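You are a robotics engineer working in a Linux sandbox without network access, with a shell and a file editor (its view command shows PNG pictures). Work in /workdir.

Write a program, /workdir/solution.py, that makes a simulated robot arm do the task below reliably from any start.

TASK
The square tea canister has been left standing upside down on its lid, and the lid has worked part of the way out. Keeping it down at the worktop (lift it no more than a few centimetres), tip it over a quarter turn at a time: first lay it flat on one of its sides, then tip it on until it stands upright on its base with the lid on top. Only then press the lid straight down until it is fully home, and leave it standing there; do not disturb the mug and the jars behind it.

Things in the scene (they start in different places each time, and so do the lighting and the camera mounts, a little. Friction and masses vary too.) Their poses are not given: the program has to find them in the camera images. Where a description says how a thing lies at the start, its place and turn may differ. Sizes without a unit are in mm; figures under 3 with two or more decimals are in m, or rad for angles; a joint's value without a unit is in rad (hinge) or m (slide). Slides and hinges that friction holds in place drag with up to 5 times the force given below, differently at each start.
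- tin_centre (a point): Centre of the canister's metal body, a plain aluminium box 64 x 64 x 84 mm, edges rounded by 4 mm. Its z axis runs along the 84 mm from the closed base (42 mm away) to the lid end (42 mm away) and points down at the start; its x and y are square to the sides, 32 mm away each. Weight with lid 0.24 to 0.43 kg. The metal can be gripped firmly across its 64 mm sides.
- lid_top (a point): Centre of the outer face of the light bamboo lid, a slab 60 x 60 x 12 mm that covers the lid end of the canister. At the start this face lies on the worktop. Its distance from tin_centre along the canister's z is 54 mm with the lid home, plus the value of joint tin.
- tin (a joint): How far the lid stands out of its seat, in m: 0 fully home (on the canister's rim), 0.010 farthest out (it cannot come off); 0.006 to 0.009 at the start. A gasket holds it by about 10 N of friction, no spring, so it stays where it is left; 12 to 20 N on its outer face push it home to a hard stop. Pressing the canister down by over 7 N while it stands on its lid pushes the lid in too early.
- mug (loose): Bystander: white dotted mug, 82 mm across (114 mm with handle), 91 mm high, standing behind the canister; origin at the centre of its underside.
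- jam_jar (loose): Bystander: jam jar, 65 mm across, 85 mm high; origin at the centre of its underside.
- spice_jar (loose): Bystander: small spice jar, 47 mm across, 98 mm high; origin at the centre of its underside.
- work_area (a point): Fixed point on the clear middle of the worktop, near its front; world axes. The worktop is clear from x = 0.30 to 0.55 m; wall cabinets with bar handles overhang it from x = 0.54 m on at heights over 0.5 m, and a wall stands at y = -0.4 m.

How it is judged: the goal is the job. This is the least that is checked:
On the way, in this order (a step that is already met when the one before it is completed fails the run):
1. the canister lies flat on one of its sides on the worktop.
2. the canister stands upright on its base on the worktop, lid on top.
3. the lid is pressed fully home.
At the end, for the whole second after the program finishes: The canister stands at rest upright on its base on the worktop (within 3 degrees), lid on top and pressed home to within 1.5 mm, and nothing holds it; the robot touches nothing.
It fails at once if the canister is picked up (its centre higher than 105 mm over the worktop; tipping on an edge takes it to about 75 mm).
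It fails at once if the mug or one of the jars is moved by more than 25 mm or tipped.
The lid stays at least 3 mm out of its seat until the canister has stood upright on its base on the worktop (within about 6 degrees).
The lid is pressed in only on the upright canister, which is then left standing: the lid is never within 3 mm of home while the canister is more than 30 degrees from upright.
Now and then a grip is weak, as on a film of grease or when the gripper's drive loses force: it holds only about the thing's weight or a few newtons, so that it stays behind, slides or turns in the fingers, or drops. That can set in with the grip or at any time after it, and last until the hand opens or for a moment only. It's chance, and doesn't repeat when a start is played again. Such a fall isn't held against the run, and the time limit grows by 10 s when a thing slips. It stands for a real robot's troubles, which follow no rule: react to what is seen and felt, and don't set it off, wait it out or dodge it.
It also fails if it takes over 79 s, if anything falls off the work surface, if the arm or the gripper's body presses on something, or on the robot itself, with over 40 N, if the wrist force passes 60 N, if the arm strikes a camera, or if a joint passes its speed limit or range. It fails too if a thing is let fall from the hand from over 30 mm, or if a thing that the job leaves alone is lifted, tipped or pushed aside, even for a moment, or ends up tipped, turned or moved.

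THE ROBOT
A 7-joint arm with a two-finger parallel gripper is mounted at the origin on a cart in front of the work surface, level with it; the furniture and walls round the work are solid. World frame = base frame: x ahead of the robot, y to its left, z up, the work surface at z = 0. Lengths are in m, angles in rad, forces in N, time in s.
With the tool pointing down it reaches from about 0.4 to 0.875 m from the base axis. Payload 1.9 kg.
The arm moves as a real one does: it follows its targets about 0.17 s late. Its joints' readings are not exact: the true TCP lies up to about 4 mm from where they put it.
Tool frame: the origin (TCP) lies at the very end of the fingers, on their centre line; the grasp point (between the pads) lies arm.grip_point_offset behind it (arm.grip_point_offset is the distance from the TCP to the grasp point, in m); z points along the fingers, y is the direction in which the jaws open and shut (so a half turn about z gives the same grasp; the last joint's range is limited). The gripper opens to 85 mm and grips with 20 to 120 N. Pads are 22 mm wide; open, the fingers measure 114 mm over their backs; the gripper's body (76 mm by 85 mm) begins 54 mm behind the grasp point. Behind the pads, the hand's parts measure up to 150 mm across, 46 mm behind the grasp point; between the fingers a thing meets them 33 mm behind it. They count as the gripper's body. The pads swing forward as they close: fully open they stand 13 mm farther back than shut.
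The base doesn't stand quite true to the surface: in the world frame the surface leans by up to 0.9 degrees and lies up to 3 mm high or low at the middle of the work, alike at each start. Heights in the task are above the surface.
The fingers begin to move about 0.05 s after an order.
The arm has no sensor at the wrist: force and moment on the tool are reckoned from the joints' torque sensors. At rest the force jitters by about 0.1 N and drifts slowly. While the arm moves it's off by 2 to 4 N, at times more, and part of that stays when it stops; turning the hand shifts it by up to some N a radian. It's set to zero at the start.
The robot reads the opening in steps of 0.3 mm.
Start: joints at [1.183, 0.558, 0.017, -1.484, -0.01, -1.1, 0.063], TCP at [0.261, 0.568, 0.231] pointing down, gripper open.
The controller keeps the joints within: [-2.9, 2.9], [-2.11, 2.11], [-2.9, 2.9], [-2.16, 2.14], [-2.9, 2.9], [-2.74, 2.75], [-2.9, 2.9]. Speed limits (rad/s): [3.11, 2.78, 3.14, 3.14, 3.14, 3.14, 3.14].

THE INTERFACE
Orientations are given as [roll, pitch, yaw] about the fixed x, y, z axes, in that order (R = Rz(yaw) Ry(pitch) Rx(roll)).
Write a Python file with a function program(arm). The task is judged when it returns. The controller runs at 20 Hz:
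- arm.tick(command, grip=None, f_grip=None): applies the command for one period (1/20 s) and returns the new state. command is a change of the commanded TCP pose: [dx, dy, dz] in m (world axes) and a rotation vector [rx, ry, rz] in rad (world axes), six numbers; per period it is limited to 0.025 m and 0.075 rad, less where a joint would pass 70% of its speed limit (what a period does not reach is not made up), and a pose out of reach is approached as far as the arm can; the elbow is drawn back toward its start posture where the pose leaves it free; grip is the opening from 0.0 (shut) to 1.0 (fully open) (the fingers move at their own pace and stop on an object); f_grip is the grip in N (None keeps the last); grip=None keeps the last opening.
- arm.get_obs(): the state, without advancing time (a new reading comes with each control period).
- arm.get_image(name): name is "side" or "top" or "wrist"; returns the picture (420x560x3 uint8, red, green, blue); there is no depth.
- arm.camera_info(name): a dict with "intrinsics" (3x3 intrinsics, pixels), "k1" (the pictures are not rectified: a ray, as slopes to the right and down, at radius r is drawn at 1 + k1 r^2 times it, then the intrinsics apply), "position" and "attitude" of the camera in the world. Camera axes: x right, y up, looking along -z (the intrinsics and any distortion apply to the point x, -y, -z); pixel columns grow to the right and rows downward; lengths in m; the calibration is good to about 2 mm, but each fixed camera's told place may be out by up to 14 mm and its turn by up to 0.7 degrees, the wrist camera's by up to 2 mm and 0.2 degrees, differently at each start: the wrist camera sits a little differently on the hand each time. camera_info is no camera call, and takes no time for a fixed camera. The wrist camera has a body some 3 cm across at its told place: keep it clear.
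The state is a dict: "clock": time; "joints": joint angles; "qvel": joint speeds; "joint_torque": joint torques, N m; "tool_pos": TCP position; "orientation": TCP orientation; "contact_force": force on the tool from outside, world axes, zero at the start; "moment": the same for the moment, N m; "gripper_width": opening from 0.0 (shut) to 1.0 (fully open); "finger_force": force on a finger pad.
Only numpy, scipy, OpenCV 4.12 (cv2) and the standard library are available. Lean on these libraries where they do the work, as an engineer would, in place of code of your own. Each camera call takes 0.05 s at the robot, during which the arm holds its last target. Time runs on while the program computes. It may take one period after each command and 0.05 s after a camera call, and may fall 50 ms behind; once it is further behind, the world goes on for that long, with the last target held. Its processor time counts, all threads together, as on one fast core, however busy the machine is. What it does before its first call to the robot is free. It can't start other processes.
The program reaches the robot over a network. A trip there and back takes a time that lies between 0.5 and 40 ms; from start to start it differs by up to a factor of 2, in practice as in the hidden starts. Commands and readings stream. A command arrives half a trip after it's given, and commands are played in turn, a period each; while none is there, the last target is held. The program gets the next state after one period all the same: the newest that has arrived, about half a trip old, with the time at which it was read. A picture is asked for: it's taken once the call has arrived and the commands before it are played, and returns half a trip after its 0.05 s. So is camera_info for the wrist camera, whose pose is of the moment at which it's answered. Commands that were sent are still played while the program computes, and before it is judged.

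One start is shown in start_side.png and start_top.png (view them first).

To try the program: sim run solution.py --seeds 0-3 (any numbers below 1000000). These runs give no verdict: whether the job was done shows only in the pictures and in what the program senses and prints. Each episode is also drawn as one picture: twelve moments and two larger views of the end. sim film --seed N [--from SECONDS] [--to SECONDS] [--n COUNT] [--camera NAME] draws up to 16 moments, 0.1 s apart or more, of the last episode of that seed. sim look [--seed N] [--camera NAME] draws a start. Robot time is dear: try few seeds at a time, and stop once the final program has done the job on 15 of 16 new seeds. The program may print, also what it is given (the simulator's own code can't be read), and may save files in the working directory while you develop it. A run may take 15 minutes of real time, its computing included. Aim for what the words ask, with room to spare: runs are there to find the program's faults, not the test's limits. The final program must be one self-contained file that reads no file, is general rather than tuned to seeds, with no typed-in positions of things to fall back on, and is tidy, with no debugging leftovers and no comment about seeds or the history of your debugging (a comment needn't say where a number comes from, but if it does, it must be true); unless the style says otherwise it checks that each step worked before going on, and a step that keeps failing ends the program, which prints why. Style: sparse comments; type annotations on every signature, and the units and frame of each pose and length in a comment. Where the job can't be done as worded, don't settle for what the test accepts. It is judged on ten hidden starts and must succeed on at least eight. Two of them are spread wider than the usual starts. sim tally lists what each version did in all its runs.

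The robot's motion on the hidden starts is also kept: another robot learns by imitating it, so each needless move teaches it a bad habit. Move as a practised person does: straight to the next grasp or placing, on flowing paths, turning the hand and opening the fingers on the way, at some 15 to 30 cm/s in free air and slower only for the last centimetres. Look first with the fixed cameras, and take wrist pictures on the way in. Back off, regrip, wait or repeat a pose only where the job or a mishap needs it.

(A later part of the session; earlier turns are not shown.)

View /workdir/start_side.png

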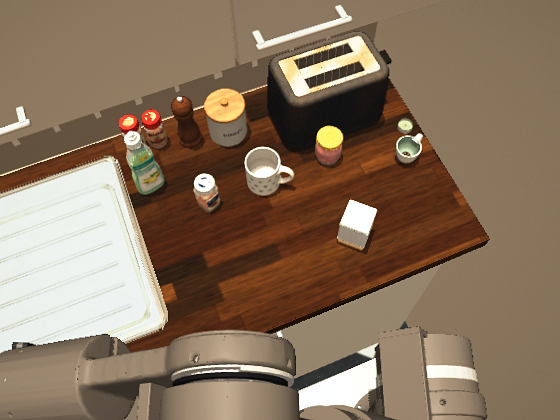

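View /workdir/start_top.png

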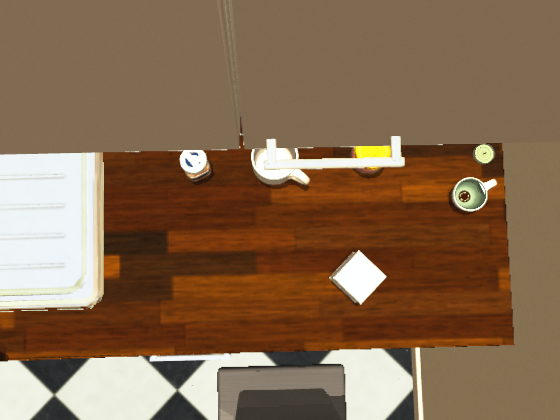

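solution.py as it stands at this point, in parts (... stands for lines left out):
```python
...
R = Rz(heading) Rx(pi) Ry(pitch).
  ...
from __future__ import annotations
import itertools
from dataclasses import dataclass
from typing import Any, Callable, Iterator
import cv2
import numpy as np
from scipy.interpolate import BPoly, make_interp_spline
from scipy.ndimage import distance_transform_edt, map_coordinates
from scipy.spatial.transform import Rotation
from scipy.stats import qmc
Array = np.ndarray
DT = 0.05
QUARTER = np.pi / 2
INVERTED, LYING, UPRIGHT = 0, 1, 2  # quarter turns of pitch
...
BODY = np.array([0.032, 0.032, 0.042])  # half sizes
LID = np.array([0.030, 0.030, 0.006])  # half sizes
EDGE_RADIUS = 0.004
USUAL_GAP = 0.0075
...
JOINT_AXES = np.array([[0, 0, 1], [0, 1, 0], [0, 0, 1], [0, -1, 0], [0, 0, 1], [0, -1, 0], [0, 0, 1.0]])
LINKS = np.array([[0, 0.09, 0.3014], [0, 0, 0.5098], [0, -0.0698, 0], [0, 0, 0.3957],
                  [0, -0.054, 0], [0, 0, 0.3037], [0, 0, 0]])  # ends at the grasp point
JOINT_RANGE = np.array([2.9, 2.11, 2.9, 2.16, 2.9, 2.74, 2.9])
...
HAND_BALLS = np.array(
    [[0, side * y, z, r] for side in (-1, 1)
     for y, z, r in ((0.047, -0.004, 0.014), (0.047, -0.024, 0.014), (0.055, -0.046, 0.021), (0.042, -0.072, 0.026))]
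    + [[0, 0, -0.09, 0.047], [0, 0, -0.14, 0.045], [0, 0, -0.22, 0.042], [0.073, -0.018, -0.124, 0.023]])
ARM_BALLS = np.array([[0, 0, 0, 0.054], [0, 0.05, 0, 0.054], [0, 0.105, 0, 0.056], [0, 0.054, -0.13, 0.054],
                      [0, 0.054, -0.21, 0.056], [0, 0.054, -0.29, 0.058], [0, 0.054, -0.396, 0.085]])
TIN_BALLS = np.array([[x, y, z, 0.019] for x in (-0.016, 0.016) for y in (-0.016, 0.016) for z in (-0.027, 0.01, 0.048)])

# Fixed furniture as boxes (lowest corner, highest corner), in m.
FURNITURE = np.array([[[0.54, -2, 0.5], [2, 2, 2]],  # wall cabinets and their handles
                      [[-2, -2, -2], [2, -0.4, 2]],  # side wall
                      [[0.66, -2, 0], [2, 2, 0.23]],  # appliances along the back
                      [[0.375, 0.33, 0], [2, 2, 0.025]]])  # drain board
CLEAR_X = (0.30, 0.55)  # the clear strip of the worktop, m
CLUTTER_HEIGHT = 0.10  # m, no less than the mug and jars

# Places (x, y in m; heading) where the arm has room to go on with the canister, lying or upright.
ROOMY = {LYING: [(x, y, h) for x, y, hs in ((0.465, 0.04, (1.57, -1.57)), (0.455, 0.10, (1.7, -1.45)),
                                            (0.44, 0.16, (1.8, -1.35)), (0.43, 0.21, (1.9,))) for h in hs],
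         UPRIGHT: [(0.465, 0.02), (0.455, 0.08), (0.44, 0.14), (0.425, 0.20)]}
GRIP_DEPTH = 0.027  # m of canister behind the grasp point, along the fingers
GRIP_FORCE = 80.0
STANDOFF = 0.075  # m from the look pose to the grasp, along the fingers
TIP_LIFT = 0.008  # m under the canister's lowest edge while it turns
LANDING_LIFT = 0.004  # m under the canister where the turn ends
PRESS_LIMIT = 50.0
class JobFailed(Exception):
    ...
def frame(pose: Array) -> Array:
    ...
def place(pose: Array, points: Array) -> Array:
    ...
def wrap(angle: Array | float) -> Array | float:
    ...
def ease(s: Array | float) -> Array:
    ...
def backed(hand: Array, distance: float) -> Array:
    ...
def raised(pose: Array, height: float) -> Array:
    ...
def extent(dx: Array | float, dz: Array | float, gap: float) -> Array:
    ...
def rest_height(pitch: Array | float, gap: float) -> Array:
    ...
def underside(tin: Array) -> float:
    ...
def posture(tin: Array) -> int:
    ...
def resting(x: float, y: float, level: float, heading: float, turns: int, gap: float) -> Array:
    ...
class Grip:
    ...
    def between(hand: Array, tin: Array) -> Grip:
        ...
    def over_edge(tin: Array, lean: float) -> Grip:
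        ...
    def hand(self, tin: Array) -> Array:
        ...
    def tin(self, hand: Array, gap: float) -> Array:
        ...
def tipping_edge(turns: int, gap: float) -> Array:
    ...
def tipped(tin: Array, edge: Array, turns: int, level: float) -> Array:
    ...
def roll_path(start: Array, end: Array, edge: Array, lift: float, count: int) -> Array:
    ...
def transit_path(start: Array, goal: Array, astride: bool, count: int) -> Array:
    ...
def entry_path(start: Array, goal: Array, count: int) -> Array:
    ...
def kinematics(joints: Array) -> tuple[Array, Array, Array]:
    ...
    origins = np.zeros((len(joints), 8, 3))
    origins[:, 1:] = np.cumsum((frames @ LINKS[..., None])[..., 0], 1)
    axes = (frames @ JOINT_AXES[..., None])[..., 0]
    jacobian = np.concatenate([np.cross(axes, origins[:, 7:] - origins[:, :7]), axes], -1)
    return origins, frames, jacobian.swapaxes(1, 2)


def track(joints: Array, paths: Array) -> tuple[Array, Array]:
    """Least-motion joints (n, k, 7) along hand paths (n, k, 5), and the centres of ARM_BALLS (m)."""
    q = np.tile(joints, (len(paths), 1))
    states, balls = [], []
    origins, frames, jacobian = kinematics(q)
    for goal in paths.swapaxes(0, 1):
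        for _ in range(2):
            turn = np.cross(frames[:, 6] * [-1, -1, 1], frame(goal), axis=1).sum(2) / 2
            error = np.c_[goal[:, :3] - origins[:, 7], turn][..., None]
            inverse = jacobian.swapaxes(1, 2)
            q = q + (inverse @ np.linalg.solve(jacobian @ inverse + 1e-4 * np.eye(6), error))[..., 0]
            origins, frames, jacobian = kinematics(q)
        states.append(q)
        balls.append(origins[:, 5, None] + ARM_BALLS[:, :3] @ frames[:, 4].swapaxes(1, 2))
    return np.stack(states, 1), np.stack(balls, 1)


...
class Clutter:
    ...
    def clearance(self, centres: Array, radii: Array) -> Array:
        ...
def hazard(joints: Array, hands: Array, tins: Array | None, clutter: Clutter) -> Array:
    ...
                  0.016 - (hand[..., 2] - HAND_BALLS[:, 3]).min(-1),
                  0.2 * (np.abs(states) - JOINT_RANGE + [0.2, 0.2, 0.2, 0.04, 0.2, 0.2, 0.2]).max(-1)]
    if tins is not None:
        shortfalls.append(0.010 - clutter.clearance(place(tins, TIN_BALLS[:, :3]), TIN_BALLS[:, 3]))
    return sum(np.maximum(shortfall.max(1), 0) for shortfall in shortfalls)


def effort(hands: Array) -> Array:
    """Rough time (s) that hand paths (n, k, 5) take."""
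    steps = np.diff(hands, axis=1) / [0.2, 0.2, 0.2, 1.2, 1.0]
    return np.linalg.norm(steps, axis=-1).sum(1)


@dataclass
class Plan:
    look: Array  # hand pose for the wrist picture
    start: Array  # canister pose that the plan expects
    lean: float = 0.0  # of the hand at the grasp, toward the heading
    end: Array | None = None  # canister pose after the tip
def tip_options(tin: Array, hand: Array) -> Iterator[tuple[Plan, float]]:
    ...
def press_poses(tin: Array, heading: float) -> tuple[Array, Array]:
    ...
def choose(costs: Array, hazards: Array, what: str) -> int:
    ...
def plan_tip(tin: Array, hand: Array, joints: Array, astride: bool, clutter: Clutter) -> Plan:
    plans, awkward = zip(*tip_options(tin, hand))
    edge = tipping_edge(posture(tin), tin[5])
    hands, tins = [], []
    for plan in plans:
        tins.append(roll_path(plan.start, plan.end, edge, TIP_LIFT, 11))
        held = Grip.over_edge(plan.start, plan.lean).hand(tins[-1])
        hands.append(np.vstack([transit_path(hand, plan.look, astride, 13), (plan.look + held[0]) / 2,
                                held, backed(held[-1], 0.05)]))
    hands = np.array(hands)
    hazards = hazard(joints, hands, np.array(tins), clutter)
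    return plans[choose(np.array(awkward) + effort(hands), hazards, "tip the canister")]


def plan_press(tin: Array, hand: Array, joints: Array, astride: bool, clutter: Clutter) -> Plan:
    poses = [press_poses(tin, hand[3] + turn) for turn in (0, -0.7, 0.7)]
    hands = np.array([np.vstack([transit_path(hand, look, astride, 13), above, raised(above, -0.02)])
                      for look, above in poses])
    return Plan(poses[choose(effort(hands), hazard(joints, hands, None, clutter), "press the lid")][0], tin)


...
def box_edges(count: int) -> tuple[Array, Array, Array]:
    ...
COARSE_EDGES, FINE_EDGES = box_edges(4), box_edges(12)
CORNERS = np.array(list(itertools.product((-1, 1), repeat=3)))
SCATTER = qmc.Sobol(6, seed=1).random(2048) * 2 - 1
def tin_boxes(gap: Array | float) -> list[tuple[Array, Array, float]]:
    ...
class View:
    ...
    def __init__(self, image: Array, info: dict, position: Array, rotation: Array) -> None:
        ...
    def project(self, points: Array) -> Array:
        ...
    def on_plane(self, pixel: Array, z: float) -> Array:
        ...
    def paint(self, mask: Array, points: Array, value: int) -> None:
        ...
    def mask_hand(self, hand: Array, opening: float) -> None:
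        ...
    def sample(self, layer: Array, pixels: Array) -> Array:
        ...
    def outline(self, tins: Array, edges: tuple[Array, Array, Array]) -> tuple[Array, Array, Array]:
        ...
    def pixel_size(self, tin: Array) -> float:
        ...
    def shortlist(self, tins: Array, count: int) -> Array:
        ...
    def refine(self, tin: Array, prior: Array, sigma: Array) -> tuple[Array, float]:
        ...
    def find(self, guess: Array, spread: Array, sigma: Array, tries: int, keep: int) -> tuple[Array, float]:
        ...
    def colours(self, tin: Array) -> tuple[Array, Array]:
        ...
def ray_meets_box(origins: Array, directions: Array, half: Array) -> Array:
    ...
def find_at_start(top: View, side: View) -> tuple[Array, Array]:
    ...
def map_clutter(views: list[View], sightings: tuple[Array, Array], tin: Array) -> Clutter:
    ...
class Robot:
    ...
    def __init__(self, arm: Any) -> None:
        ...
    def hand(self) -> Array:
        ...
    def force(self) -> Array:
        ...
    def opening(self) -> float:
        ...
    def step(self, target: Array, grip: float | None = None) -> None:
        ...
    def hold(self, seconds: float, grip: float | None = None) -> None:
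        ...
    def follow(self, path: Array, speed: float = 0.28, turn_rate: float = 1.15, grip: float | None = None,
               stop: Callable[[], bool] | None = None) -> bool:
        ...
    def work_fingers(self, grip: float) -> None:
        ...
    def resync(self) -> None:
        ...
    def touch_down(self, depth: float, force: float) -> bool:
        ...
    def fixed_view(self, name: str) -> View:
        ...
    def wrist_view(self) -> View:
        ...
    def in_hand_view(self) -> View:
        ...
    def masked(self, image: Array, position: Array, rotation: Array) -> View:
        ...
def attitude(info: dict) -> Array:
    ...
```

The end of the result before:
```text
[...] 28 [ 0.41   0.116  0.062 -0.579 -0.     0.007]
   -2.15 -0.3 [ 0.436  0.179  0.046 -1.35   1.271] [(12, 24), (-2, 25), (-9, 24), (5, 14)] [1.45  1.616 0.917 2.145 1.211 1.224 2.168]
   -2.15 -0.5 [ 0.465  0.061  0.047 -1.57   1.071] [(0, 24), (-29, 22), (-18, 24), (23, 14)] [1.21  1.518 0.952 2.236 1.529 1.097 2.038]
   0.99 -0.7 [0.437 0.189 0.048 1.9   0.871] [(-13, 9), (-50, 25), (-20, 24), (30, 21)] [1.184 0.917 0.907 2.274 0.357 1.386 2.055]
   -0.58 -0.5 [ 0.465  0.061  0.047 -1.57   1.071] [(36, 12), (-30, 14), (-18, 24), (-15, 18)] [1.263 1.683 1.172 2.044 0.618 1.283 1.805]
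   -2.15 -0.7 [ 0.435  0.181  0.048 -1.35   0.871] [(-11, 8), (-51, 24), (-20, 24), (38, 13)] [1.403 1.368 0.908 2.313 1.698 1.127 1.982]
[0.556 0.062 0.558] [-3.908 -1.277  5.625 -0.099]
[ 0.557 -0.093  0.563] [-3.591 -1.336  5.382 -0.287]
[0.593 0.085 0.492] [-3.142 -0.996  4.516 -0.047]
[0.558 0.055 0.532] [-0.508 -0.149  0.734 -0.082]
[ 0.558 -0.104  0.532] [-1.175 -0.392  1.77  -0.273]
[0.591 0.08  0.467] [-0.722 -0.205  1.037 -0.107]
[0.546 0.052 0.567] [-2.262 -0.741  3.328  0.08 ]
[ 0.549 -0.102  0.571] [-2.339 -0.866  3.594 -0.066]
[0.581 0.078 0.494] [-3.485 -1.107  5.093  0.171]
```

```bash
cd /workdir; cat > t3.py <<'E'
import pickle,numpy as np
from solution import *
np.set_printoptions(precision=2,suppress=True,linewidth=170)
L,I=pickle.load(open('d/k.pkl','rb'))
Q=np.array([o['joints'] for o,_ in L]);P=np.array([o['tool_pos'] for o,_ in L]);R=Rotation.from_euler('xyz',[o['orientation'] for o,_ in L]).as_matrix()
o,f,J=kinematics(Q)
for k in range(3,len(Q)-3,6):
    n=np.linalg.svd(J[k])[2][-1];n*=np.sign(n[2])
    v=n@(Q[k+3]-Q[k-3])/6
    w=o[k,5]-o[k,1];w/=np.linalg.norm(w);e=o[k,3]-o[k,1];e-=w*(e@w);up=np.array([0,0,1])-w*w[2];sw=np.arctan2(np.cross(up,e)@w,up@e)
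    print(k,Q[k],'%.4f sw %.2f n3q3 %.2f'%(v,sw,-n[2]*Q[k,2]), np.linalg.svd(J[k])[1][-1].round(3))
E
python3 t3.py
```

```text
3 [ 1.18  0.56  0.02 -1.48 -0.01 -1.1   0.06] -0.0001 sw 0.06 n3q3 -0.01 0.227
9 [ 1.17  0.53  0.01 -1.54 -0.01 -1.07  0.01] 0.0001 sw 0.06 n3q3 -0.01 0.233
15 [ 1.12  0.47 -0.01 -1.65  0.   -1.02 -0.1 ] -0.0005 sw 0.06 n3q3 0.00 0.243
21 [ 1.04  0.4  -0.03 -1.78  0.01 -0.96 -0.28] -0.0009 sw 0.05 n3q3 0.02 0.253
27 [ 0.93  0.34 -0.06 -1.9   0.02 -0.9  -0.5 ] -0.0010 sw 0.05 n3q3 0.04 0.257
33 [ 0.79  0.29 -0.1  -1.99  0.04 -0.86 -0.76] -0.0008 sw 0.05 n3q3 0.07 0.253
39 [ 0.65  0.27 -0.13 -2.03  0.05 -0.84 -1.  ] -0.0006 sw 0.04 n3q3 0.09 0.245
45 [ 0.53  0.27 -0.15 -2.05  0.06 -0.82 -1.2 ] 0.0000 sw 0.03 n3q3 0.11 0.241
51 [ 0.47  0.27 -0.16 -2.05  0.06 -0.82 -1.3 ] -0.0002 sw 0.03 n3q3 0.11 0.239
57 [ 0.46  0.28 -0.16 -2.05  0.06 -0.82 -1.31] -0.0003 sw 0.03 n3q3 0.11 0.24
63 [ 0.47  0.29 -0.17 -2.05  0.05 -0.82 -1.28] 0.0004 sw 0.02 n3q3 0.12 0.242
69 [ 0.58  0.34 -0.21 -2.05 -0.09 -0.82 -1.12] 0.0002 sw -0.01 n3q3 0.14 0.246
75 [ 0.72  0.45 -0.27 -2.03 -0.26 -0.87 -0.91] 0.0004 sw -0.08 n3q3 0.17 0.246
81 [ 0.83  0.59 -0.33 -2.   -0.39 -0.93 -0.74] 0.0003 sw -0.17 n3q3 0.20 0.245
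87 [ 0.89  0.7  -0.36 -1.98 -0.45 -0.98 -0.66] 0.0004 sw -0.23 n3q3 0.21 0.246
93 [ 0.9   0.73 -0.36 -1.96 -0.47 -1.   -0.64] 0.0004 sw -0.24 n3q3 0.22 0.246
99 [ 0.9   0.73 -0.36 -1.96 -0.47 -1.   -0.63] -0.0006 sw -0.24 n3q3 0.22 0.246
105 [ 0.88  0.69 -0.36 -1.97 -0.46 -0.96 -0.67] 0.0004 sw -0.22 n3q3 0.21 0.244
111 [ 0.78  0.58 -0.32 -2.01 -0.39 -0.87 -0.78] -0.0006 sw -0.16 n3q3 0.19 0.241
117 [ 0.61  0.47 -0.24 -2.06 -0.24 -0.76 -1.  ] -0.0024 sw -0.08 n3q3 0.15 0.24
123 [ 0.32  0.37 -0.11 -2.08  0.02 -0.69 -1.37] -0.0020 sw 0.00 n3q3 0.07 0.246
129 [-0.01  0.35  0.04 -2.09  0.35 -0.72 -1.81] 0.0003 sw 0.06 n3q3 -0.03 0.231
135 [-0.26  0.39  0.13 -2.09  0.6  -0.84 -2.16] -0.0008 sw 0.09 n3q3 -0.09 0.229
141 [-0.41  0.47  0.17 -2.07  0.73 -0.94 -2.36] -0.0015 sw 0.10 n3q3 -0.12 0.235
147 [-0.48  0.52  0.19 -2.05  0.78 -1.   -2.44] -0.0018 sw 0.11 n3q3 -0.13 0.239
153 [-0.48  0.53  0.19 -2.05  0.78 -1.02 -2.45] -0.0008 sw 0.11 n3q3 -0.13 0.24
159 [-0.47  0.53  0.17 -2.05  0.8  -1.01 -2.45] -0.0028 sw 0.10 n3q3 -0.12 0.238
165 [-0.43  0.47  0.11 -2.1   0.87 -0.93 -2.38] -0.0204 sw 0.08 n3q3 -0.08 0.217
171 [-0.18  0.42 -0.16 -2.14  1.03 -0.87 -2.29] -0.0810 sw -0.02 n3q3 0.11 0.178
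177 [ 0.23  0.44 -0.58 -2.15  1.22 -0.84 -2.15] -0.0726 sw -0.18 n3q3 0.39 0.143
183 [ 0.51  0.5  -0.84 -2.15  1.32 -0.82 -2.01] -0.0255 sw -0.31 n3q3 0.53 0.128
189 [ 0.57  0.52 -0.89 -2.15  1.34 -0.81 -1.96] -0.0016 sw -0.35 n3q3 0.54 0.125
195 [ 0.58  0.53 -0.9  -2.15  1.34 -0.81 -1.95] -0.0003 sw -0.35 n3q3 0.54 0.125
201 [ 0.65  0.54 -0.94 -2.15  1.33 -0.78 -1.81] -0.0006 sw -0.38 n3q3 0.55 0.122
207 [ 0.8   0.61 -1.04 -2.12  1.27 -0.76 -1.49] 0.0006 sw -0.47 n3q3 0.55 0.129
213 [ 0.92  0.72 -1.15 -2.07  1.2  -0.8  -1.15] 0.0003 sw -0.61 n3q3 0.55 0.15
219 [ 0.98  0.82 -1.22 -2.02  1.15 -0.88 -0.9 ] 0.0006 sw -0.74 n3q3 0.56 0.175
225 [ 0.99  0.85 -1.24 -1.99  1.12 -0.91 -0.8 ] 0.0029 sw -0.78 n3q3 0.56 0.186
231 [ 0.99  0.84 -1.23 -1.99  1.11 -0.9  -0.78] 0.0044 sw -0.77 n3q3 0.56 0.187
237 [ 0.98  0.84 -1.22 -1.97  1.09 -0.92 -0.74] 0.0051 sw -0.76 n3q3 0.56 0.191
243 [ 0.9   0.84 -1.19 -1.93  1.06 -1.   -0.61] 0.0112 sw -0.74 n3q3 0.57 0.206
249 [ 0.78  0.82 -1.12 -1.88  1.03 -1.11 -0.42] 0.0195 sw -0.70 n3q3 0.58 0.224
255 [ 0.62  0.8  -1.01 -1.84  1.   -1.21 -0.2 ] 0.0243 sw -0.62 n3q3 0.56 0.24
261 [ 0.45  0.78 -0.89 -1.83  1.   -1.29  0.  ] 0.0247 sw -0.54 n3q3 0.53 0.25
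267 [ 0.29  0.77 -0.77 -1.83  1.02 -1.35  0.18] 0.0228 sw -0.47 n3q3 0.48 0.256
273 [ 0.15  0.76 -0.67 -1.85  1.05 -1.37  0.31] 0.0203 sw -0.41 n3q3 0.43 0.255
279 [ 0.07  0.75 -0.59 -1.88  1.07 -1.37  0.39] 0.0153 sw -0.36 n3q3 0.38 0.253
285 [ 0.02  0.72 -0.53 -1.9   1.07 -1.34  0.42] 0.0173 sw -0.32 n3q3 0.35 0.251
291 [-0.01  0.7  -0.49 -1.91  1.04 -1.31  0.45] 0.0073 sw -0.28 n3q3 0.32 0.249
297 [ 0.02  0.66 -0.47 -1.92  1.   -1.23  0.51] 0.0101 sw -0.26 n3q3 0.32 0.243
303 [ 0.16  0.59 -0.51 -1.94  0.92 -1.09  0.66] 0.0070 sw -0.24 n3q3 0.33 0.229
309 [ 0.41  0.56 -0.59 -1.94  0.78 -0.93  0.91] 0.0067 sw -0.27 n3q3 0.37 0.212
315 [ 0.71  0.6  -0.73 -1.94  0.59 -0.83  1.22] 0.0087 sw -0.36 n3q3 0.40 0.211
321 [ 0.96  0.74 -0.85 -1.91  0.43 -0.81  1.5 ] 0.0124 sw -0.53 n3q3 0.40 0.24
327 [ 1.1   0.9  -0.91 -1.88  0.29 -0.84  1.71] 0.0158 sw -0.67 n3q3 0.40 0.259
333 [ 1.17  1.   -0.92 -1.85  0.17 -0.88  1.87] 0.0164 sw -0.75 n3q3 0.40 0.262
339 [ 1.19  1.04 -0.9  -1.84  0.09 -0.91  1.97] 0.0157 sw -0.76 n3q3 0.39 0.262
```

```bash
cd /workdir; python3 - <<'E'
s=open('solution.py').read()
s=s.replace('''FURNITURE = np.array([[[0.54, -2, 0.5], [2, 2, 2]],  # wall cabinets and their handles
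''','''FURNITURE = np.array([[[0.568, -2, 0.495], [2, 2, 2]],  # wall cabinets
                      [[0.54, -0.13, 0.525], [2, 0.085, 0.6]],  # their handles
                      [[0.54, 0.40, 0.525], [2, 2, 0.6]],
''')
s=s.replace('''    for goal in paths.swapaxes(0, 1):
        for _ in range(2):''','''    for goal, seconds in zip(paths.swapaxes(0, 1), np.c_[np.zeros(len(paths)), step_times(paths)].T):
        freedom = np.clip((JOINT_RANGE[3] - abs(q[:, 3]) - 0.15) / 0.2, 0, 1)
        q = q - np.outer(0.9 * seconds * freedom * q[:, 2], np.eye(7)[2])  # the controller draws the elbow back
        origins, frames, jacobian = kinematics(q)
        for _ in range(2):''')
s=s.replace('''    states, balls = [], []
    origins, frames, jacobian = kinematics(q)
''','''    states, balls = [], []
''')
s=s.replace('''def effort(hands: Array) -> Array:
    """Rough time (s) that hand paths (n, k, 5) take."""
    steps = np.diff(hands, axis=1) / [0.2, 0.2, 0.2, 1.2, 1.0]
    return np.linalg.norm(steps, axis=-1).sum(1)


''','')
s=s.replace('''def track(''','''def step_times(hands: Array) -> Array:
    """Rough times (s) of the steps of hand paths (n, k, 5)."""
    return np.linalg.norm(np.diff(hands, axis=1) / [0.22, 0.22, 0.22, 1.1, 0.9], axis=-1)


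def track(''')
s=s.replace('effort(hands)','step_times(hands).sum(1)')
open('solution.py','w').write(s)
E
cat > t4.py <<'E'
import pickle,numpy as np
import solution as s
from solution import *
np.set_printoptions(precision=3,suppress=True,linewidth=170)
q0=np.array([1.183,0.558,0.017,-1.484,-0.01,-1.1,0.063]);h0=np.array([.2608,.5676,.2304+.0187,1.14,0])
X,Y=np.meshgrid(.25+.004*np.arange(115),-.4+.004*np.arange(220),indexing='ij')
cl=Clutter(np.array([.25,-.4]),.004,np.float32(distance_transform_edt(~((X>.565)&(Y<.3)))*.004))
def marg(hands,tins):
    states, arm = track(q0, hands);hand = place(hands, HAND_BALLS[:, :3])
    sh=[0.028 - cl.clearance(arm, ARM_BALLS[:, 3]),0.016 - cl.clearance(hand, HAND_BALLS[:, 3]),0.016 - (hand[..., 2] - HAND_BALLS[:, 3]).min(-1),0.2 * (np.abs(states) - JOINT_RANGE + [0.2, 0.2, 0.2, 0.04, 0.2, 0.2, 0.2]).max(-1)]
    return np.array([x[:,14:].max(1) for x in sh])
for h in [1.3,1.57,1.85,2.1,2.35,-1.85,-1.57,-1.3,-1.05,-.8]:
  print('heading',h)
  for x in [.49,.47,.45,.43,.41]:
    row=[]
    for y in [-.04,.02,.08,.14,.2,.24]:
        t0=resting(x,y,0,h,0,.009);t0[:2]+=.05*np.array([np.cos(h),np.sin(h)]);t=resting(x,y,0,h,1,.009)
        g0=Grip.over_edge(t0,.7);r0=g0.hand(roll_path(t0,t,tipping_edge(0,.009),.008,9))
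        pre=np.vstack([transit_path(h0,r0[0],False,8),r0[2:]])
        e=tipping_edge(1,.009);P=[]
        for lean in (.45,):
          for fr in (0,.5,1):
            g=Grip.over_edge(t,lean);end=tipped(t,e,2,0);end[:2]=t[:2]+fr*(end[:2]-t[:2])
            look=backed(g.hand(t),STANDOFF);r=g.hand(roll_path(t,end,e,.008,11));l2,ab=press_poses(end,h)
            P.append(np.vstack([pre,transit_path(pre[-1],look,True,9),r,transit_path(r[-1],l2,True,9),ab,raised(ab,-.02),raised(ab,.02)]))
        m=marg(np.array(P),None);b=m.max(0).argmin();row.append('%4d%s%d'%(m.max(0)[b]*1000,'AHFJ'[m[:,b].argmax()],b))
    print(x,*row)
E
python3 t4.py
```

```text
heading 1.3
0.49  113A0  113A0  113A0  113A0  105A0   82A0
0.47  113A0  113A0  113A0  113A0  113A0   88A0
0.45  113A0  113A0  113A0  113A0  113A0   92A0
0.43  113A0  113A0  113A0  113A0  113A0   95A0
0.41  113A0  113A0  113A0  113A0  113A0   97A0
heading 1.57
0.49  111A0  113A0  104A0   81A0   52A0   30A0
0.47  113A0  113A0  113A0   92A0   65A0   42A0
0.45  113A0  113A0  113A0  103A0   76A0   53A0
0.43  113A0  113A0  113A0  113A0   86A0   63A0
0.41  113A0  113A0  113A0  113A0   95A0   72A0
heading 1.85
0.49   59A0   55A0   49A0   47A0   43A0   42A0
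0.47   76A0   68A0   58A0   41A0   20A0   19A0
0.45  106A1   97A0   79A0   56A0   25A0    2A0
0.43  113A0  113A0   93A0   65A0   34A0    9A0
0.41  113A0  113A0  104A0   75A0   44A0   19J0
heading 2.1
0.49   73A0   73A0   73A0   73A0   73A0   73A0
0.47   56A0   56A0   56A0   56A0   56A0   57A0
0.45   57A0   53A1   41A0   39A0   35A0   33A0
0.43  113A0   73A2   50A1   25J0   19A0   18A0
0.41   60J0   89A2   69A2   39J0   19J1   13J0
heading 2.35
0.49   82A0   82A0   82A0   82A0   82A0   82A0
0.47   82A0   82A0   82A0   82A0   82A0   82A0
0.45   94A0   76A0   76A0   76A0   76A0   76A0
0.43  103J1   82J0   61J0   61A0   63A0   64A0
0.41   84J0   94J0   79J0   48J0   41A0   42A0
heading -1.85
0.49   32H0   32H0   32H0   32H0   32H0   32H0
0.47   14H0   14H0   14H0   14H0   14H0   13H0
0.45   -4H0   -2J0    6J0   11J0   13J0   13J0
0.43   -9J0    3J0   13J0   20J0   23J0   22J0
0.41   -3J0   10J0   21J0   29J0   32J0   32J0
heading -1.57
0.49   23A0   22A0   19A0   17H0   17H0   17H0
0.47   16A0   13A0    9A0    4A0    0A0   -2H0
0.45    7A0    3A0   -2A0   -6A0   -9J0  -11J0
0.43   -3A0   -7A0   -9J0   -2J0    0J0   -1J0
0.41  -12J0   -9J0   -2J0    4J0    7J0    6J0
heading -1.3
0.49   24H0   24H0   25A0   26A0   24H0   24H0
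0.47   19A0   21A0   22A0   20A0   16A0   15A0
0.45   16A0   17A0   15A0   11A0   10A0    7A0
0.43   10A0   10A0    7A0    4A0    0A0   -2A0
0.41    1A0    0A0   -3A0   -4A0   -9A0  -14A0
heading -1.05
0.49   45A0   46A0   46A0   44A0   41A0   37A0
0.47   38A0   38A0   36A0   32A0   28A0   24A0
0.45   27A0   26A0   23A0   20A0   17A0   15A0
0.43   16J0   14A0   14A0   13A0   11A0   11A0
0.41   23J0   11J0    7A0    4A0    5A0    3A0
heading -0.8
0.49   62A0   60A0   57A0   53A0   49A0   46A0
0.47   48A0   47A0   48A0   48A0   44A0   29A0
0.45   42A0   42A0   42A0   40A0   34A0   21A0
0.43   45J0   33A0   31A0   28A0   21A0   14A0
0.41   53J0   35J0   18J0   14A0    8A0    8A0
```

```bash
cd /workdir; cat > t5.py <<'E'
exec(open('t4.py').read().split('for h in')[0])
for x,y,h in [(.45,.14,1.85),(.44,.08,-1.57)]:
        t0=resting(x,y,0,h,0,.009);t0[:2]+=.05*np.array([np.cos(h),np.sin(h)]);t=resting(x,y,0,h,1,.009)
        g0=Grip.over_edge(t0,.7);r0=g0.hand(roll_path(t0,t,tipping_edge(0,.009),.008,9))
        pre=np.vstack([transit_path(h0,r0[0],False,8),r0[2:]])
        e=tipping_edge(1,.009);g=Grip.over_edge(t,.45);end=tipped(t,e,2,0);end[:2]=t[:2]
        look=backed(g.hand(t),STANDOFF);r=g.hand(roll_path(t,end,e,.008,11));l2,ab=press_poses(end,h)
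        P=np.vstack([pre,transit_path(pre[-1],look,True,9),r,transit_path(r[-1],l2,True,9),ab])
        q,b=track(q0,P[None])
        for k in range(len(P)): print(P[k],q[0,k].round(2),b[0,k,2].round(2),b[0,k,-1].round(2),cl.clearance(b[0,k],ARM_BALLS[:,3]).round(3))
E
python3 t5.py
```

```text
[0.261 0.568 0.249 1.14  0.   ] [ 1.18  0.56  0.02 -1.49 -0.01 -1.1   0.06] [0.16 0.61 0.55] [0.08 0.26 0.73] 0.225
[ 0.286  0.513  0.224  1.241 -0.1  ] [ 1.11  0.57  0.02 -1.54 -0.03 -1.13 -0.1 ] [0.2  0.59 0.52] [0.1  0.26 0.73] 0.19
[ 0.313  0.457  0.196  1.343 -0.2  ] [ 1.05  0.59  0.02 -1.6  -0.07 -1.14 -0.24] [0.23 0.56 0.49] [0.12 0.26 0.72] 0.162
[ 0.339  0.4    0.168  1.444 -0.3  ] [ 1.01  0.63 -0.   -1.67 -0.14 -1.12 -0.36] [0.26 0.54 0.45] [0.14 0.26 0.71] 0.147
[ 0.365  0.344  0.141  1.546 -0.4  ] [ 0.97  0.67 -0.03 -1.73 -0.23 -1.09 -0.46] [0.28 0.51 0.4 ] [0.16 0.27 0.7 ] 0.147
[ 0.39   0.291  0.116  1.647 -0.5  ] [ 0.95  0.72 -0.07 -1.8  -0.34 -1.03 -0.52] [0.28 0.47 0.36] [0.17 0.28 0.69] 0.161
[ 0.413  0.242  0.097  1.749 -0.6  ] [ 0.95  0.76 -0.12 -1.86 -0.46 -0.97 -0.55] [0.29 0.44 0.32] [0.18 0.29 0.68] 0.183
[ 0.433  0.199  0.085  1.85  -0.7  ] [ 0.96  0.82 -0.18 -1.93 -0.6  -0.89 -0.54] [0.28 0.4  0.28] [0.19 0.31 0.66] 0.206
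[ 0.44   0.175  0.102  1.85  -0.307] [ 0.64  0.58 -0.03 -2.06 -0.45 -0.65 -0.85] [0.33 0.32 0.37] [0.21 0.18 0.73] 0.131
[ 0.443  0.163  0.102  1.85  -0.111] [ 0.41  0.52  0.11 -2.09 -0.3  -0.57 -1.09] [0.36 0.27 0.39] [0.23 0.12 0.74] 0.108
[0.447 0.151 0.097 1.85  0.085] [ 0.12  0.5   0.3  -2.12 -0.11 -0.54 -1.38] [0.41 0.22 0.41] [0.26 0.05 0.74] 0.094
[0.45  0.14  0.09  1.85  0.282] [-0.17  0.53  0.49 -2.12  0.08 -0.55 -1.66] [0.45 0.16 0.41] [ 0.29 -0.02  0.73] 0.082
[0.453 0.13  0.079 1.85  0.478] [-0.41  0.61  0.64 -2.1   0.22 -0.6  -1.88] [0.5  0.09 0.39] [ 0.31 -0.1   0.69] 0.061
[0.455 0.123 0.064 1.85  0.674] [-0.58  0.75  0.74 -2.06  0.29 -0.67 -2.04] [0.53 0.02 0.36] [ 0.34 -0.18  0.64] 0.063
[0.456 0.119 0.048 1.85  0.871] [-0.71  0.9   0.8  -2.01  0.31 -0.76 -2.15] [ 0.56 -0.03  0.31] [ 0.35 -0.25  0.58] 0.066
[0.456 0.119 0.048 1.85  0.871] [-0.71  0.9   0.8  -2.01  0.31 -0.76 -2.15] [ 0.56 -0.03  0.31] [ 0.35 -0.25  0.58] 0.066
[0.46  0.105 0.066 1.85  0.76 ] [-0.67  0.8   0.77 -2.02  0.29 -0.75 -2.1 ] [ 0.55 -0.02  0.35] [ 0.34 -0.22  0.62] 0.063
[0.46  0.104 0.083 1.85  0.603] [-0.57  0.68  0.71 -2.06  0.25 -0.7  -2.  ] [0.53 0.03 0.39] [ 0.32 -0.16  0.67] 0.053
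[0.458 0.113 0.097 1.85  0.414] [-0.39  0.56  0.61 -2.09  0.17 -0.64 -1.84] [0.49 0.09 0.42] [ 0.29 -0.09  0.71] 0.053
[0.453 0.129 0.109 1.85  0.21 ] [-0.13  0.48  0.46 -2.12  0.01 -0.59 -1.57] [0.44 0.17 0.43] [ 0.26 -0.01  0.74] 0.078
[0.448 0.149 0.117 1.85  0.007] [ 0.18  0.46  0.27 -2.11 -0.21 -0.59 -1.25] [0.39 0.23 0.42] [0.24 0.07 0.75] 0.087
[ 0.442  0.169  0.122  1.85  -0.182] [ 0.44  0.49  0.13 -2.09 -0.39 -0.65 -0.97] [0.35 0.29 0.41] [0.22 0.13 0.75] 0.106
[ 0.437  0.186  0.122  1.85  -0.339] [ 0.62  0.55  0.05 -2.05 -0.51 -0.74 -0.77] [0.32 0.33 0.38] [0.21 0.17 0.73] 0.127
[ 0.433  0.198  0.117  1.85  -0.45 ] [ 0.72  0.61  0.01 -2.02 -0.58 -0.82 -0.65] [0.3  0.36 0.36] [0.2  0.21 0.72] 0.146
[ 0.442  0.166  0.049  1.85  -0.45 ] [ 0.71  0.73 -0.06 -2.07 -0.68 -0.63 -0.58] [0.31 0.32 0.3 ] [0.24 0.24 0.68] 0.182
[ 0.443  0.165  0.066  1.85  -0.293] [ 0.56  0.63  0.04 -2.11 -0.59 -0.57 -0.73] [0.33 0.29 0.34] [0.25 0.18 0.71] 0.15
[ 0.444  0.163  0.075  1.85  -0.136] [ 0.36  0.56  0.18 -2.14 -0.46 -0.53 -0.92] [0.35 0.26 0.36] [0.26 0.12 0.73] 0.126
[0.445 0.159 0.082 1.85  0.021] [ 0.14  0.52  0.34 -2.16 -0.31 -0.5  -1.14] [0.38 0.23 0.39] [0.27 0.06 0.73] 0.11
[0.446 0.154 0.087 1.85  0.178] [-0.1   0.51  0.52 -2.17 -0.15 -0.51 -1.36] [0.41 0.19 0.4 ] [0.28 0.   0.73] 0.099
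[0.447 0.149 0.09  1.85  0.335] [-0.33  0.54  0.69 -2.17  0.   -0.54 -1.57] [0.45 0.15 0.41] [ 0.3  -0.06  0.72] 0.082
[0.449 0.143 0.091 1.85  0.492] [-0.52  0.61  0.82 -2.15  0.11 -0.59 -1.73] [0.48 0.1  0.41] [ 0.31 -0.13  0.69] 0.066
[0.451 0.137 0.091 1.85  0.65 ] [-0.66  0.7   0.91 -2.12  0.18 -0.65 -1.86] [0.51 0.05 0.39] [ 0.32 -0.19  0.66] 0.062
[0.452 0.132 0.088 1.85  0.807] [-0.77  0.81  0.97 -2.08  0.22 -0.72 -1.95] [ 0.53 -0.    0.37] [ 0.33 -0.25  0.61] 0.066
[0.454 0.127 0.082 1.85  0.964] [-0.85  0.94  1.   -2.04  0.23 -0.8  -2.02] [ 0.55 -0.05  0.33] [ 0.33 -0.3   0.55] 0.014
[0.455 0.123 0.073 1.85  1.121] [-0.91  1.08  1.02 -1.98  0.24 -0.88 -2.07] [ 0.57 -0.09  0.29] [ 0.34 -0.34  0.49] -0.028
[0.455 0.123 0.073 1.85  1.121] [-0.91  1.08  1.02 -1.98  0.24 -0.88 -2.07] [ 0.57 -0.09  0.29] [ 0.34 -0.34  0.49] -0.028
[0.46  0.104 0.088 1.85  1.039] [-0.91  0.99  1.01 -1.98  0.24 -0.9  -2.05] [ 0.57 -0.09  0.32] [ 0.32 -0.33  0.53] -0.014
[0.463 0.096 0.104 1.85  0.924] [-0.88  0.88  1.   -2.01  0.23 -0.87 -2.01] [ 0.56 -0.07  0.36] [ 0.31 -0.3   0.58] 0.017
[0.462 0.096 0.121 1.85  0.785] [-0.83  0.75  0.98 -2.04  0.22 -0.83 -1.95] [ 0.54 -0.03  0.4 ] [ 0.3  -0.25  0.64] 0.039
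[0.461 0.103 0.136 1.85  0.635] [-0.75  0.62  0.95 -2.08  0.19 -0.79 -1.86] [0.52 0.02 0.44] [ 0.28 -0.2   0.68] 0.019
[0.458 0.113 0.149 1.85  0.486] [-0.64  0.5   0.9  -2.11  0.14 -0.75 -1.75] [0.49 0.07 0.47] [ 0.26 -0.14  0.72] 0.022
[0.455 0.124 0.158 1.85  0.347] [-0.51  0.42  0.84 -2.13  0.05 -0.72 -1.6 ] [0.46 0.12 0.48] [ 0.25 -0.09  0.74] 0.04
[0.452 0.133 0.161 1.85  0.232] [-0.38  0.38  0.78 -2.14 -0.05 -0.7  -1.45] [0.43 0.16 0.48] [ 0.23 -0.05  0.76] 0.043
[0.451 0.137 0.158 1.85  0.15 ] [-0.29  0.37  0.73 -2.15 -0.15 -0.69 -1.33] [0.41 0.18 0.47] [ 0.23 -0.03  0.76] 0.048
[0.45  0.14  0.132 1.85  0.   ] [-0.09  0.41  0.6  -2.18 -0.39 -0.64 -1.07] [0.38 0.21 0.44] [0.24 0.01 0.75] 0.078
[0.261 0.568 0.249 1.14  0.   ] [ 1.18  0.56  0.02 -1.49 -0.01 -1.1   0.06] [0.16 0.61 0.55] [0.08 0.26 0.73] 0.225
[ 0.287  0.487  0.224  0.753 -0.1  ] [ 1.14  0.56 -0.09 -1.58  0.09 -1.11  0.27] [0.22 0.56 0.53] [0.09 0.25 0.74] 0.177
[ 0.315  0.403  0.196  0.366 -0.2  ] [ 1.01  0.56 -0.15 -1.68  0.2  -1.1   0.4 ] [0.3 0.5 0.5] [0.12 0.23 0.74] 0.118
[ 0.342  0.318  0.168 -0.021 -0.3  ] [ 0.82  0.58 -0.19 -1.76  0.33 -1.08  0.48] [0.39 0.41 0.47] [0.17 0.21 0.74] 0.087
[ 0.369  0.235  0.141 -0.409 -0.4  ] [ 0.57  0.61 -0.2  -1.83  0.46 -1.06  0.5 ] [0.47 0.29 0.44] [0.22 0.17 0.73] 0.055
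[ 0.395  0.155  0.116 -0.796 -0.5  ] [ 0.3   0.66 -0.21 -1.87  0.61 -1.05  0.49] [0.53 0.15 0.41] [0.28 0.11 0.71] 0.039
[ 0.419  0.082  0.097 -1.183 -0.6  ] [ 0.04  0.71 -0.21 -1.89  0.76 -1.05  0.47] [ 0.56 -0.    0.37] [0.32 0.03 0.7 ] 0.046
[ 0.44   0.018  0.085 -1.57  -0.7  ] [-0.21  0.76 -0.21 -1.92  0.95 -1.05  0.46] [ 0.53 -0.14  0.35] [ 0.34 -0.05  0.68] 0.074
[ 0.44   0.043  0.102 -1.57  -0.307] [ 0.2   0.62 -0.36 -1.97  0.78 -0.77  0.85] [0.51 0.03 0.42] [0.27 0.08 0.73] 0.042
[ 0.44   0.056  0.102 -1.57  -0.111] [ 0.45  0.65 -0.47 -1.97  0.65 -0.68  1.1 ] [0.49 0.12 0.41] [0.24 0.15 0.73] 0.058
[ 0.44   0.069  0.097 -1.57   0.085] [ 0.69  0.73 -0.6  -1.95  0.52 -0.64  1.36] [0.46 0.2  0.39] [0.22 0.22 0.71] 0.092
[ 0.44   0.08   0.09  -1.57   0.282] [ 0.89  0.86 -0.71 -1.9   0.42 -0.66  1.58] [0.44 0.27 0.35] [0.2  0.3  0.67] 0.117
[ 0.44   0.09   0.079 -1.57   0.478] [ 1.03  1.01 -0.78 -1.85  0.33 -0.72  1.76] [0.42 0.32 0.3 ] [0.17 0.37 0.61] 0.141
[ 0.44   0.097  0.064 -1.57   0.674] [ 1.12  1.16 -0.8  -1.79  0.24 -0.79  1.93] [0.4  0.36 0.24] [0.16 0.42 0.55] 0.159
[ 0.44   0.102  0.048 -1.57   0.871] [ 1.17  1.3  -0.8  -1.72  0.14 -0.89  2.09] [0.39 0.39 0.17] [0.15 0.46 0.48] 0.093
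[ 0.44   0.102  0.048 -1.57   0.871] [ 1.17  1.3  -0.8  -1.71  0.14 -0.89  2.09] [0.39 0.39 0.17] [0.15 0.46 0.48] 0.092
[ 0.44   0.117  0.066 -1.57   0.76 ] [ 1.15  1.19 -0.77 -1.74  0.13 -0.87  2.07] [0.39 0.39 0.22] [0.15 0.43 0.54] 0.142
[ 0.44   0.118  0.083 -1.57   0.603] [ 1.09  1.04 -0.72 -1.8   0.14 -0.8   2.01] [0.39 0.37 0.28] [0.16 0.39 0.6 ] 0.152
[ 0.44   0.108  0.097 -1.57   0.414] [ 0.97  0.86 -0.64 -1.88  0.16 -0.72  1.91] [0.4  0.32 0.34] [0.18 0.32 0.66] 0.121
[ 0.44   0.091  0.109 -1.57   0.21 ] [ 0.77  0.7  -0.51 -1.95  0.21 -0.64  1.75] [0.42 0.26 0.38] [0.2  0.23 0.71] 0.102
[ 0.44   0.071  0.117 -1.57   0.007] [ 0.49  0.57 -0.35 -2.    0.31 -0.62  1.51] [0.45 0.18 0.42] [0.21 0.14 0.74] 0.087
[ 0.44   0.05   0.122 -1.57  -0.182] [ 0.19  0.51 -0.18 -2.03  0.45 -0.66  1.24] [0.47 0.09 0.44] [0.23 0.07 0.75] 0.053
[ 0.44   0.032  0.122 -1.57  -0.339] [-0.05  0.51 -0.07 -2.03  0.57 -0.73  1.01] [0.5  0.01 0.44] [0.25 0.01 0.75] 0.036
[ 0.44   0.02   0.117 -1.57  -0.45 ] [-0.19  0.54 -0.01 -2.02  0.65 -0.79  0.86] [ 0.51 -0.04  0.42] [ 0.26 -0.03  0.74] 0.036
[ 0.44   0.053  0.049 -1.57  -0.45 ] [-0.18  0.66  0.06 -2.06  0.75 -0.62  0.78] [ 0.51 -0.01  0.35] [ 0.32 -0.04  0.7 ] 0.079
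[ 0.44   0.054  0.066 -1.57  -0.293] [ 0.02  0.61 -0.06 -2.06  0.63 -0.58  0.99] [0.5  0.05 0.38] [0.29 0.03 0.72] 0.077
[ 0.44   0.057  0.075 -1.57  -0.136] [ 0.25  0.61 -0.2  -2.04  0.5  -0.55  1.22] [0.48 0.11 0.39] [0.27 0.09 0.73] 0.084
[ 0.44   0.06   0.082 -1.57   0.021] [ 0.48  0.65 -0.35 -2.02  0.37 -0.54  1.44] [0.45 0.17 0.38] [0.24 0.15 0.72] 0.104
[ 0.44   0.065  0.087 -1.57   0.178] [ 0.69  0.72 -0.49 -1.98  0.28 -0.57  1.62] [0.43 0.22 0.37] [0.22 0.22 0.71] 0.114
[ 0.44   0.071  0.09  -1.57   0.335] [ 0.85  0.82 -0.6  -1.94  0.2  -0.62  1.78] [0.42 0.27 0.34] [0.2  0.28 0.68] 0.12
[ 0.44   0.077  0.091 -1.57   0.492] [ 0.97  0.92 -0.68 -1.89  0.14 -0.69  1.91] [0.4  0.31 0.31] [0.18 0.33 0.64] 0.133
[ 0.44   0.083  0.091 -1.57   0.65 ] [ 1.06  1.03 -0.72 -1.84  0.07 -0.77  2.03] [0.39 0.34 0.28] [0.17 0.38 0.6 ] 0.153
[ 0.44   0.088  0.088 -1.57   0.807] [ 1.12  1.13 -0.74 -1.79  0.   -0.86  2.14] [0.38 0.37 0.23] [0.16 0.41 0.56] 0.153
[ 0.44   0.093  0.082 -1.57   0.964] [ 1.15  1.23 -0.73 -1.74 -0.07 -0.95  2.24] [0.37 0.39 0.19] [0.15 0.44 0.52] 0.106
[ 0.44   0.097  0.073 -1.57   1.121] [ 1.17  1.33 -0.72 -1.68 -0.13 -1.05  2.33] [0.37 0.4  0.14] [0.15 0.46 0.47] 0.056
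[ 0.44   0.097  0.073 -1.57   1.121] [ 1.17  1.33 -0.72 -1.68 -0.13 -1.05  2.33] [0.37 0.4  0.14] [0.15 0.46 0.47] 0.056
[ 0.44   0.117  0.088 -1.57   1.039] [ 1.17  1.24 -0.69 -1.68 -0.14 -1.06  2.32] [0.37 0.42 0.18] [0.15 0.44 0.51] 0.095
[ 0.44   0.126  0.104 -1.57   0.924] [ 1.14  1.13 -0.66 -1.71 -0.14 -1.03  2.3 ] [0.37 0.42 0.22] [0.15 0.42 0.56] 0.144
[ 0.44   0.125  0.121 -1.57   0.785] [ 1.1   1.   -0.62 -1.77 -0.14 -0.97  2.27] [0.37 0.4  0.28] [0.15 0.38 0.61] 0.151
[ 0.44   0.118  0.136 -1.57   0.635] [ 1.03  0.86 -0.58 -1.82 -0.13 -0.91  2.22] [0.38 0.37 0.33] [0.16 0.33 0.66] 0.118
[ 0.44   0.108  0.149 -1.57   0.486] [ 0.94  0.73 -0.53 -1.88 -0.11 -0.84  2.14] [0.38 0.33 0.38] [0.16 0.27 0.7 ] 0.096
[ 0.44   0.097  0.158 -1.57   0.347] [ 0.83  0.63 -0.47 -1.92 -0.07 -0.79  2.04] [0.39 0.29 0.41] [0.16 0.22 0.73] 0.084
[ 0.44   0.088  0.161 -1.57   0.232] [ 0.71  0.56 -0.41 -1.96 -0.01 -0.75  1.93] [0.4  0.25 0.43] [0.17 0.18 0.75] 0.08
[ 0.44   0.083  0.158 -1.57   0.15 ] [ 0.62  0.52 -0.36 -1.98  0.05 -0.72  1.84] [0.41 0.23 0.44] [0.17 0.16 0.76] 0.074
[ 0.44   0.08   0.132 -1.57   0.   ] [ 0.43  0.5  -0.23 -2.02  0.19 -0.63  1.64] [0.43 0.18 0.44] [0.2  0.12 0.76] 0.08
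```

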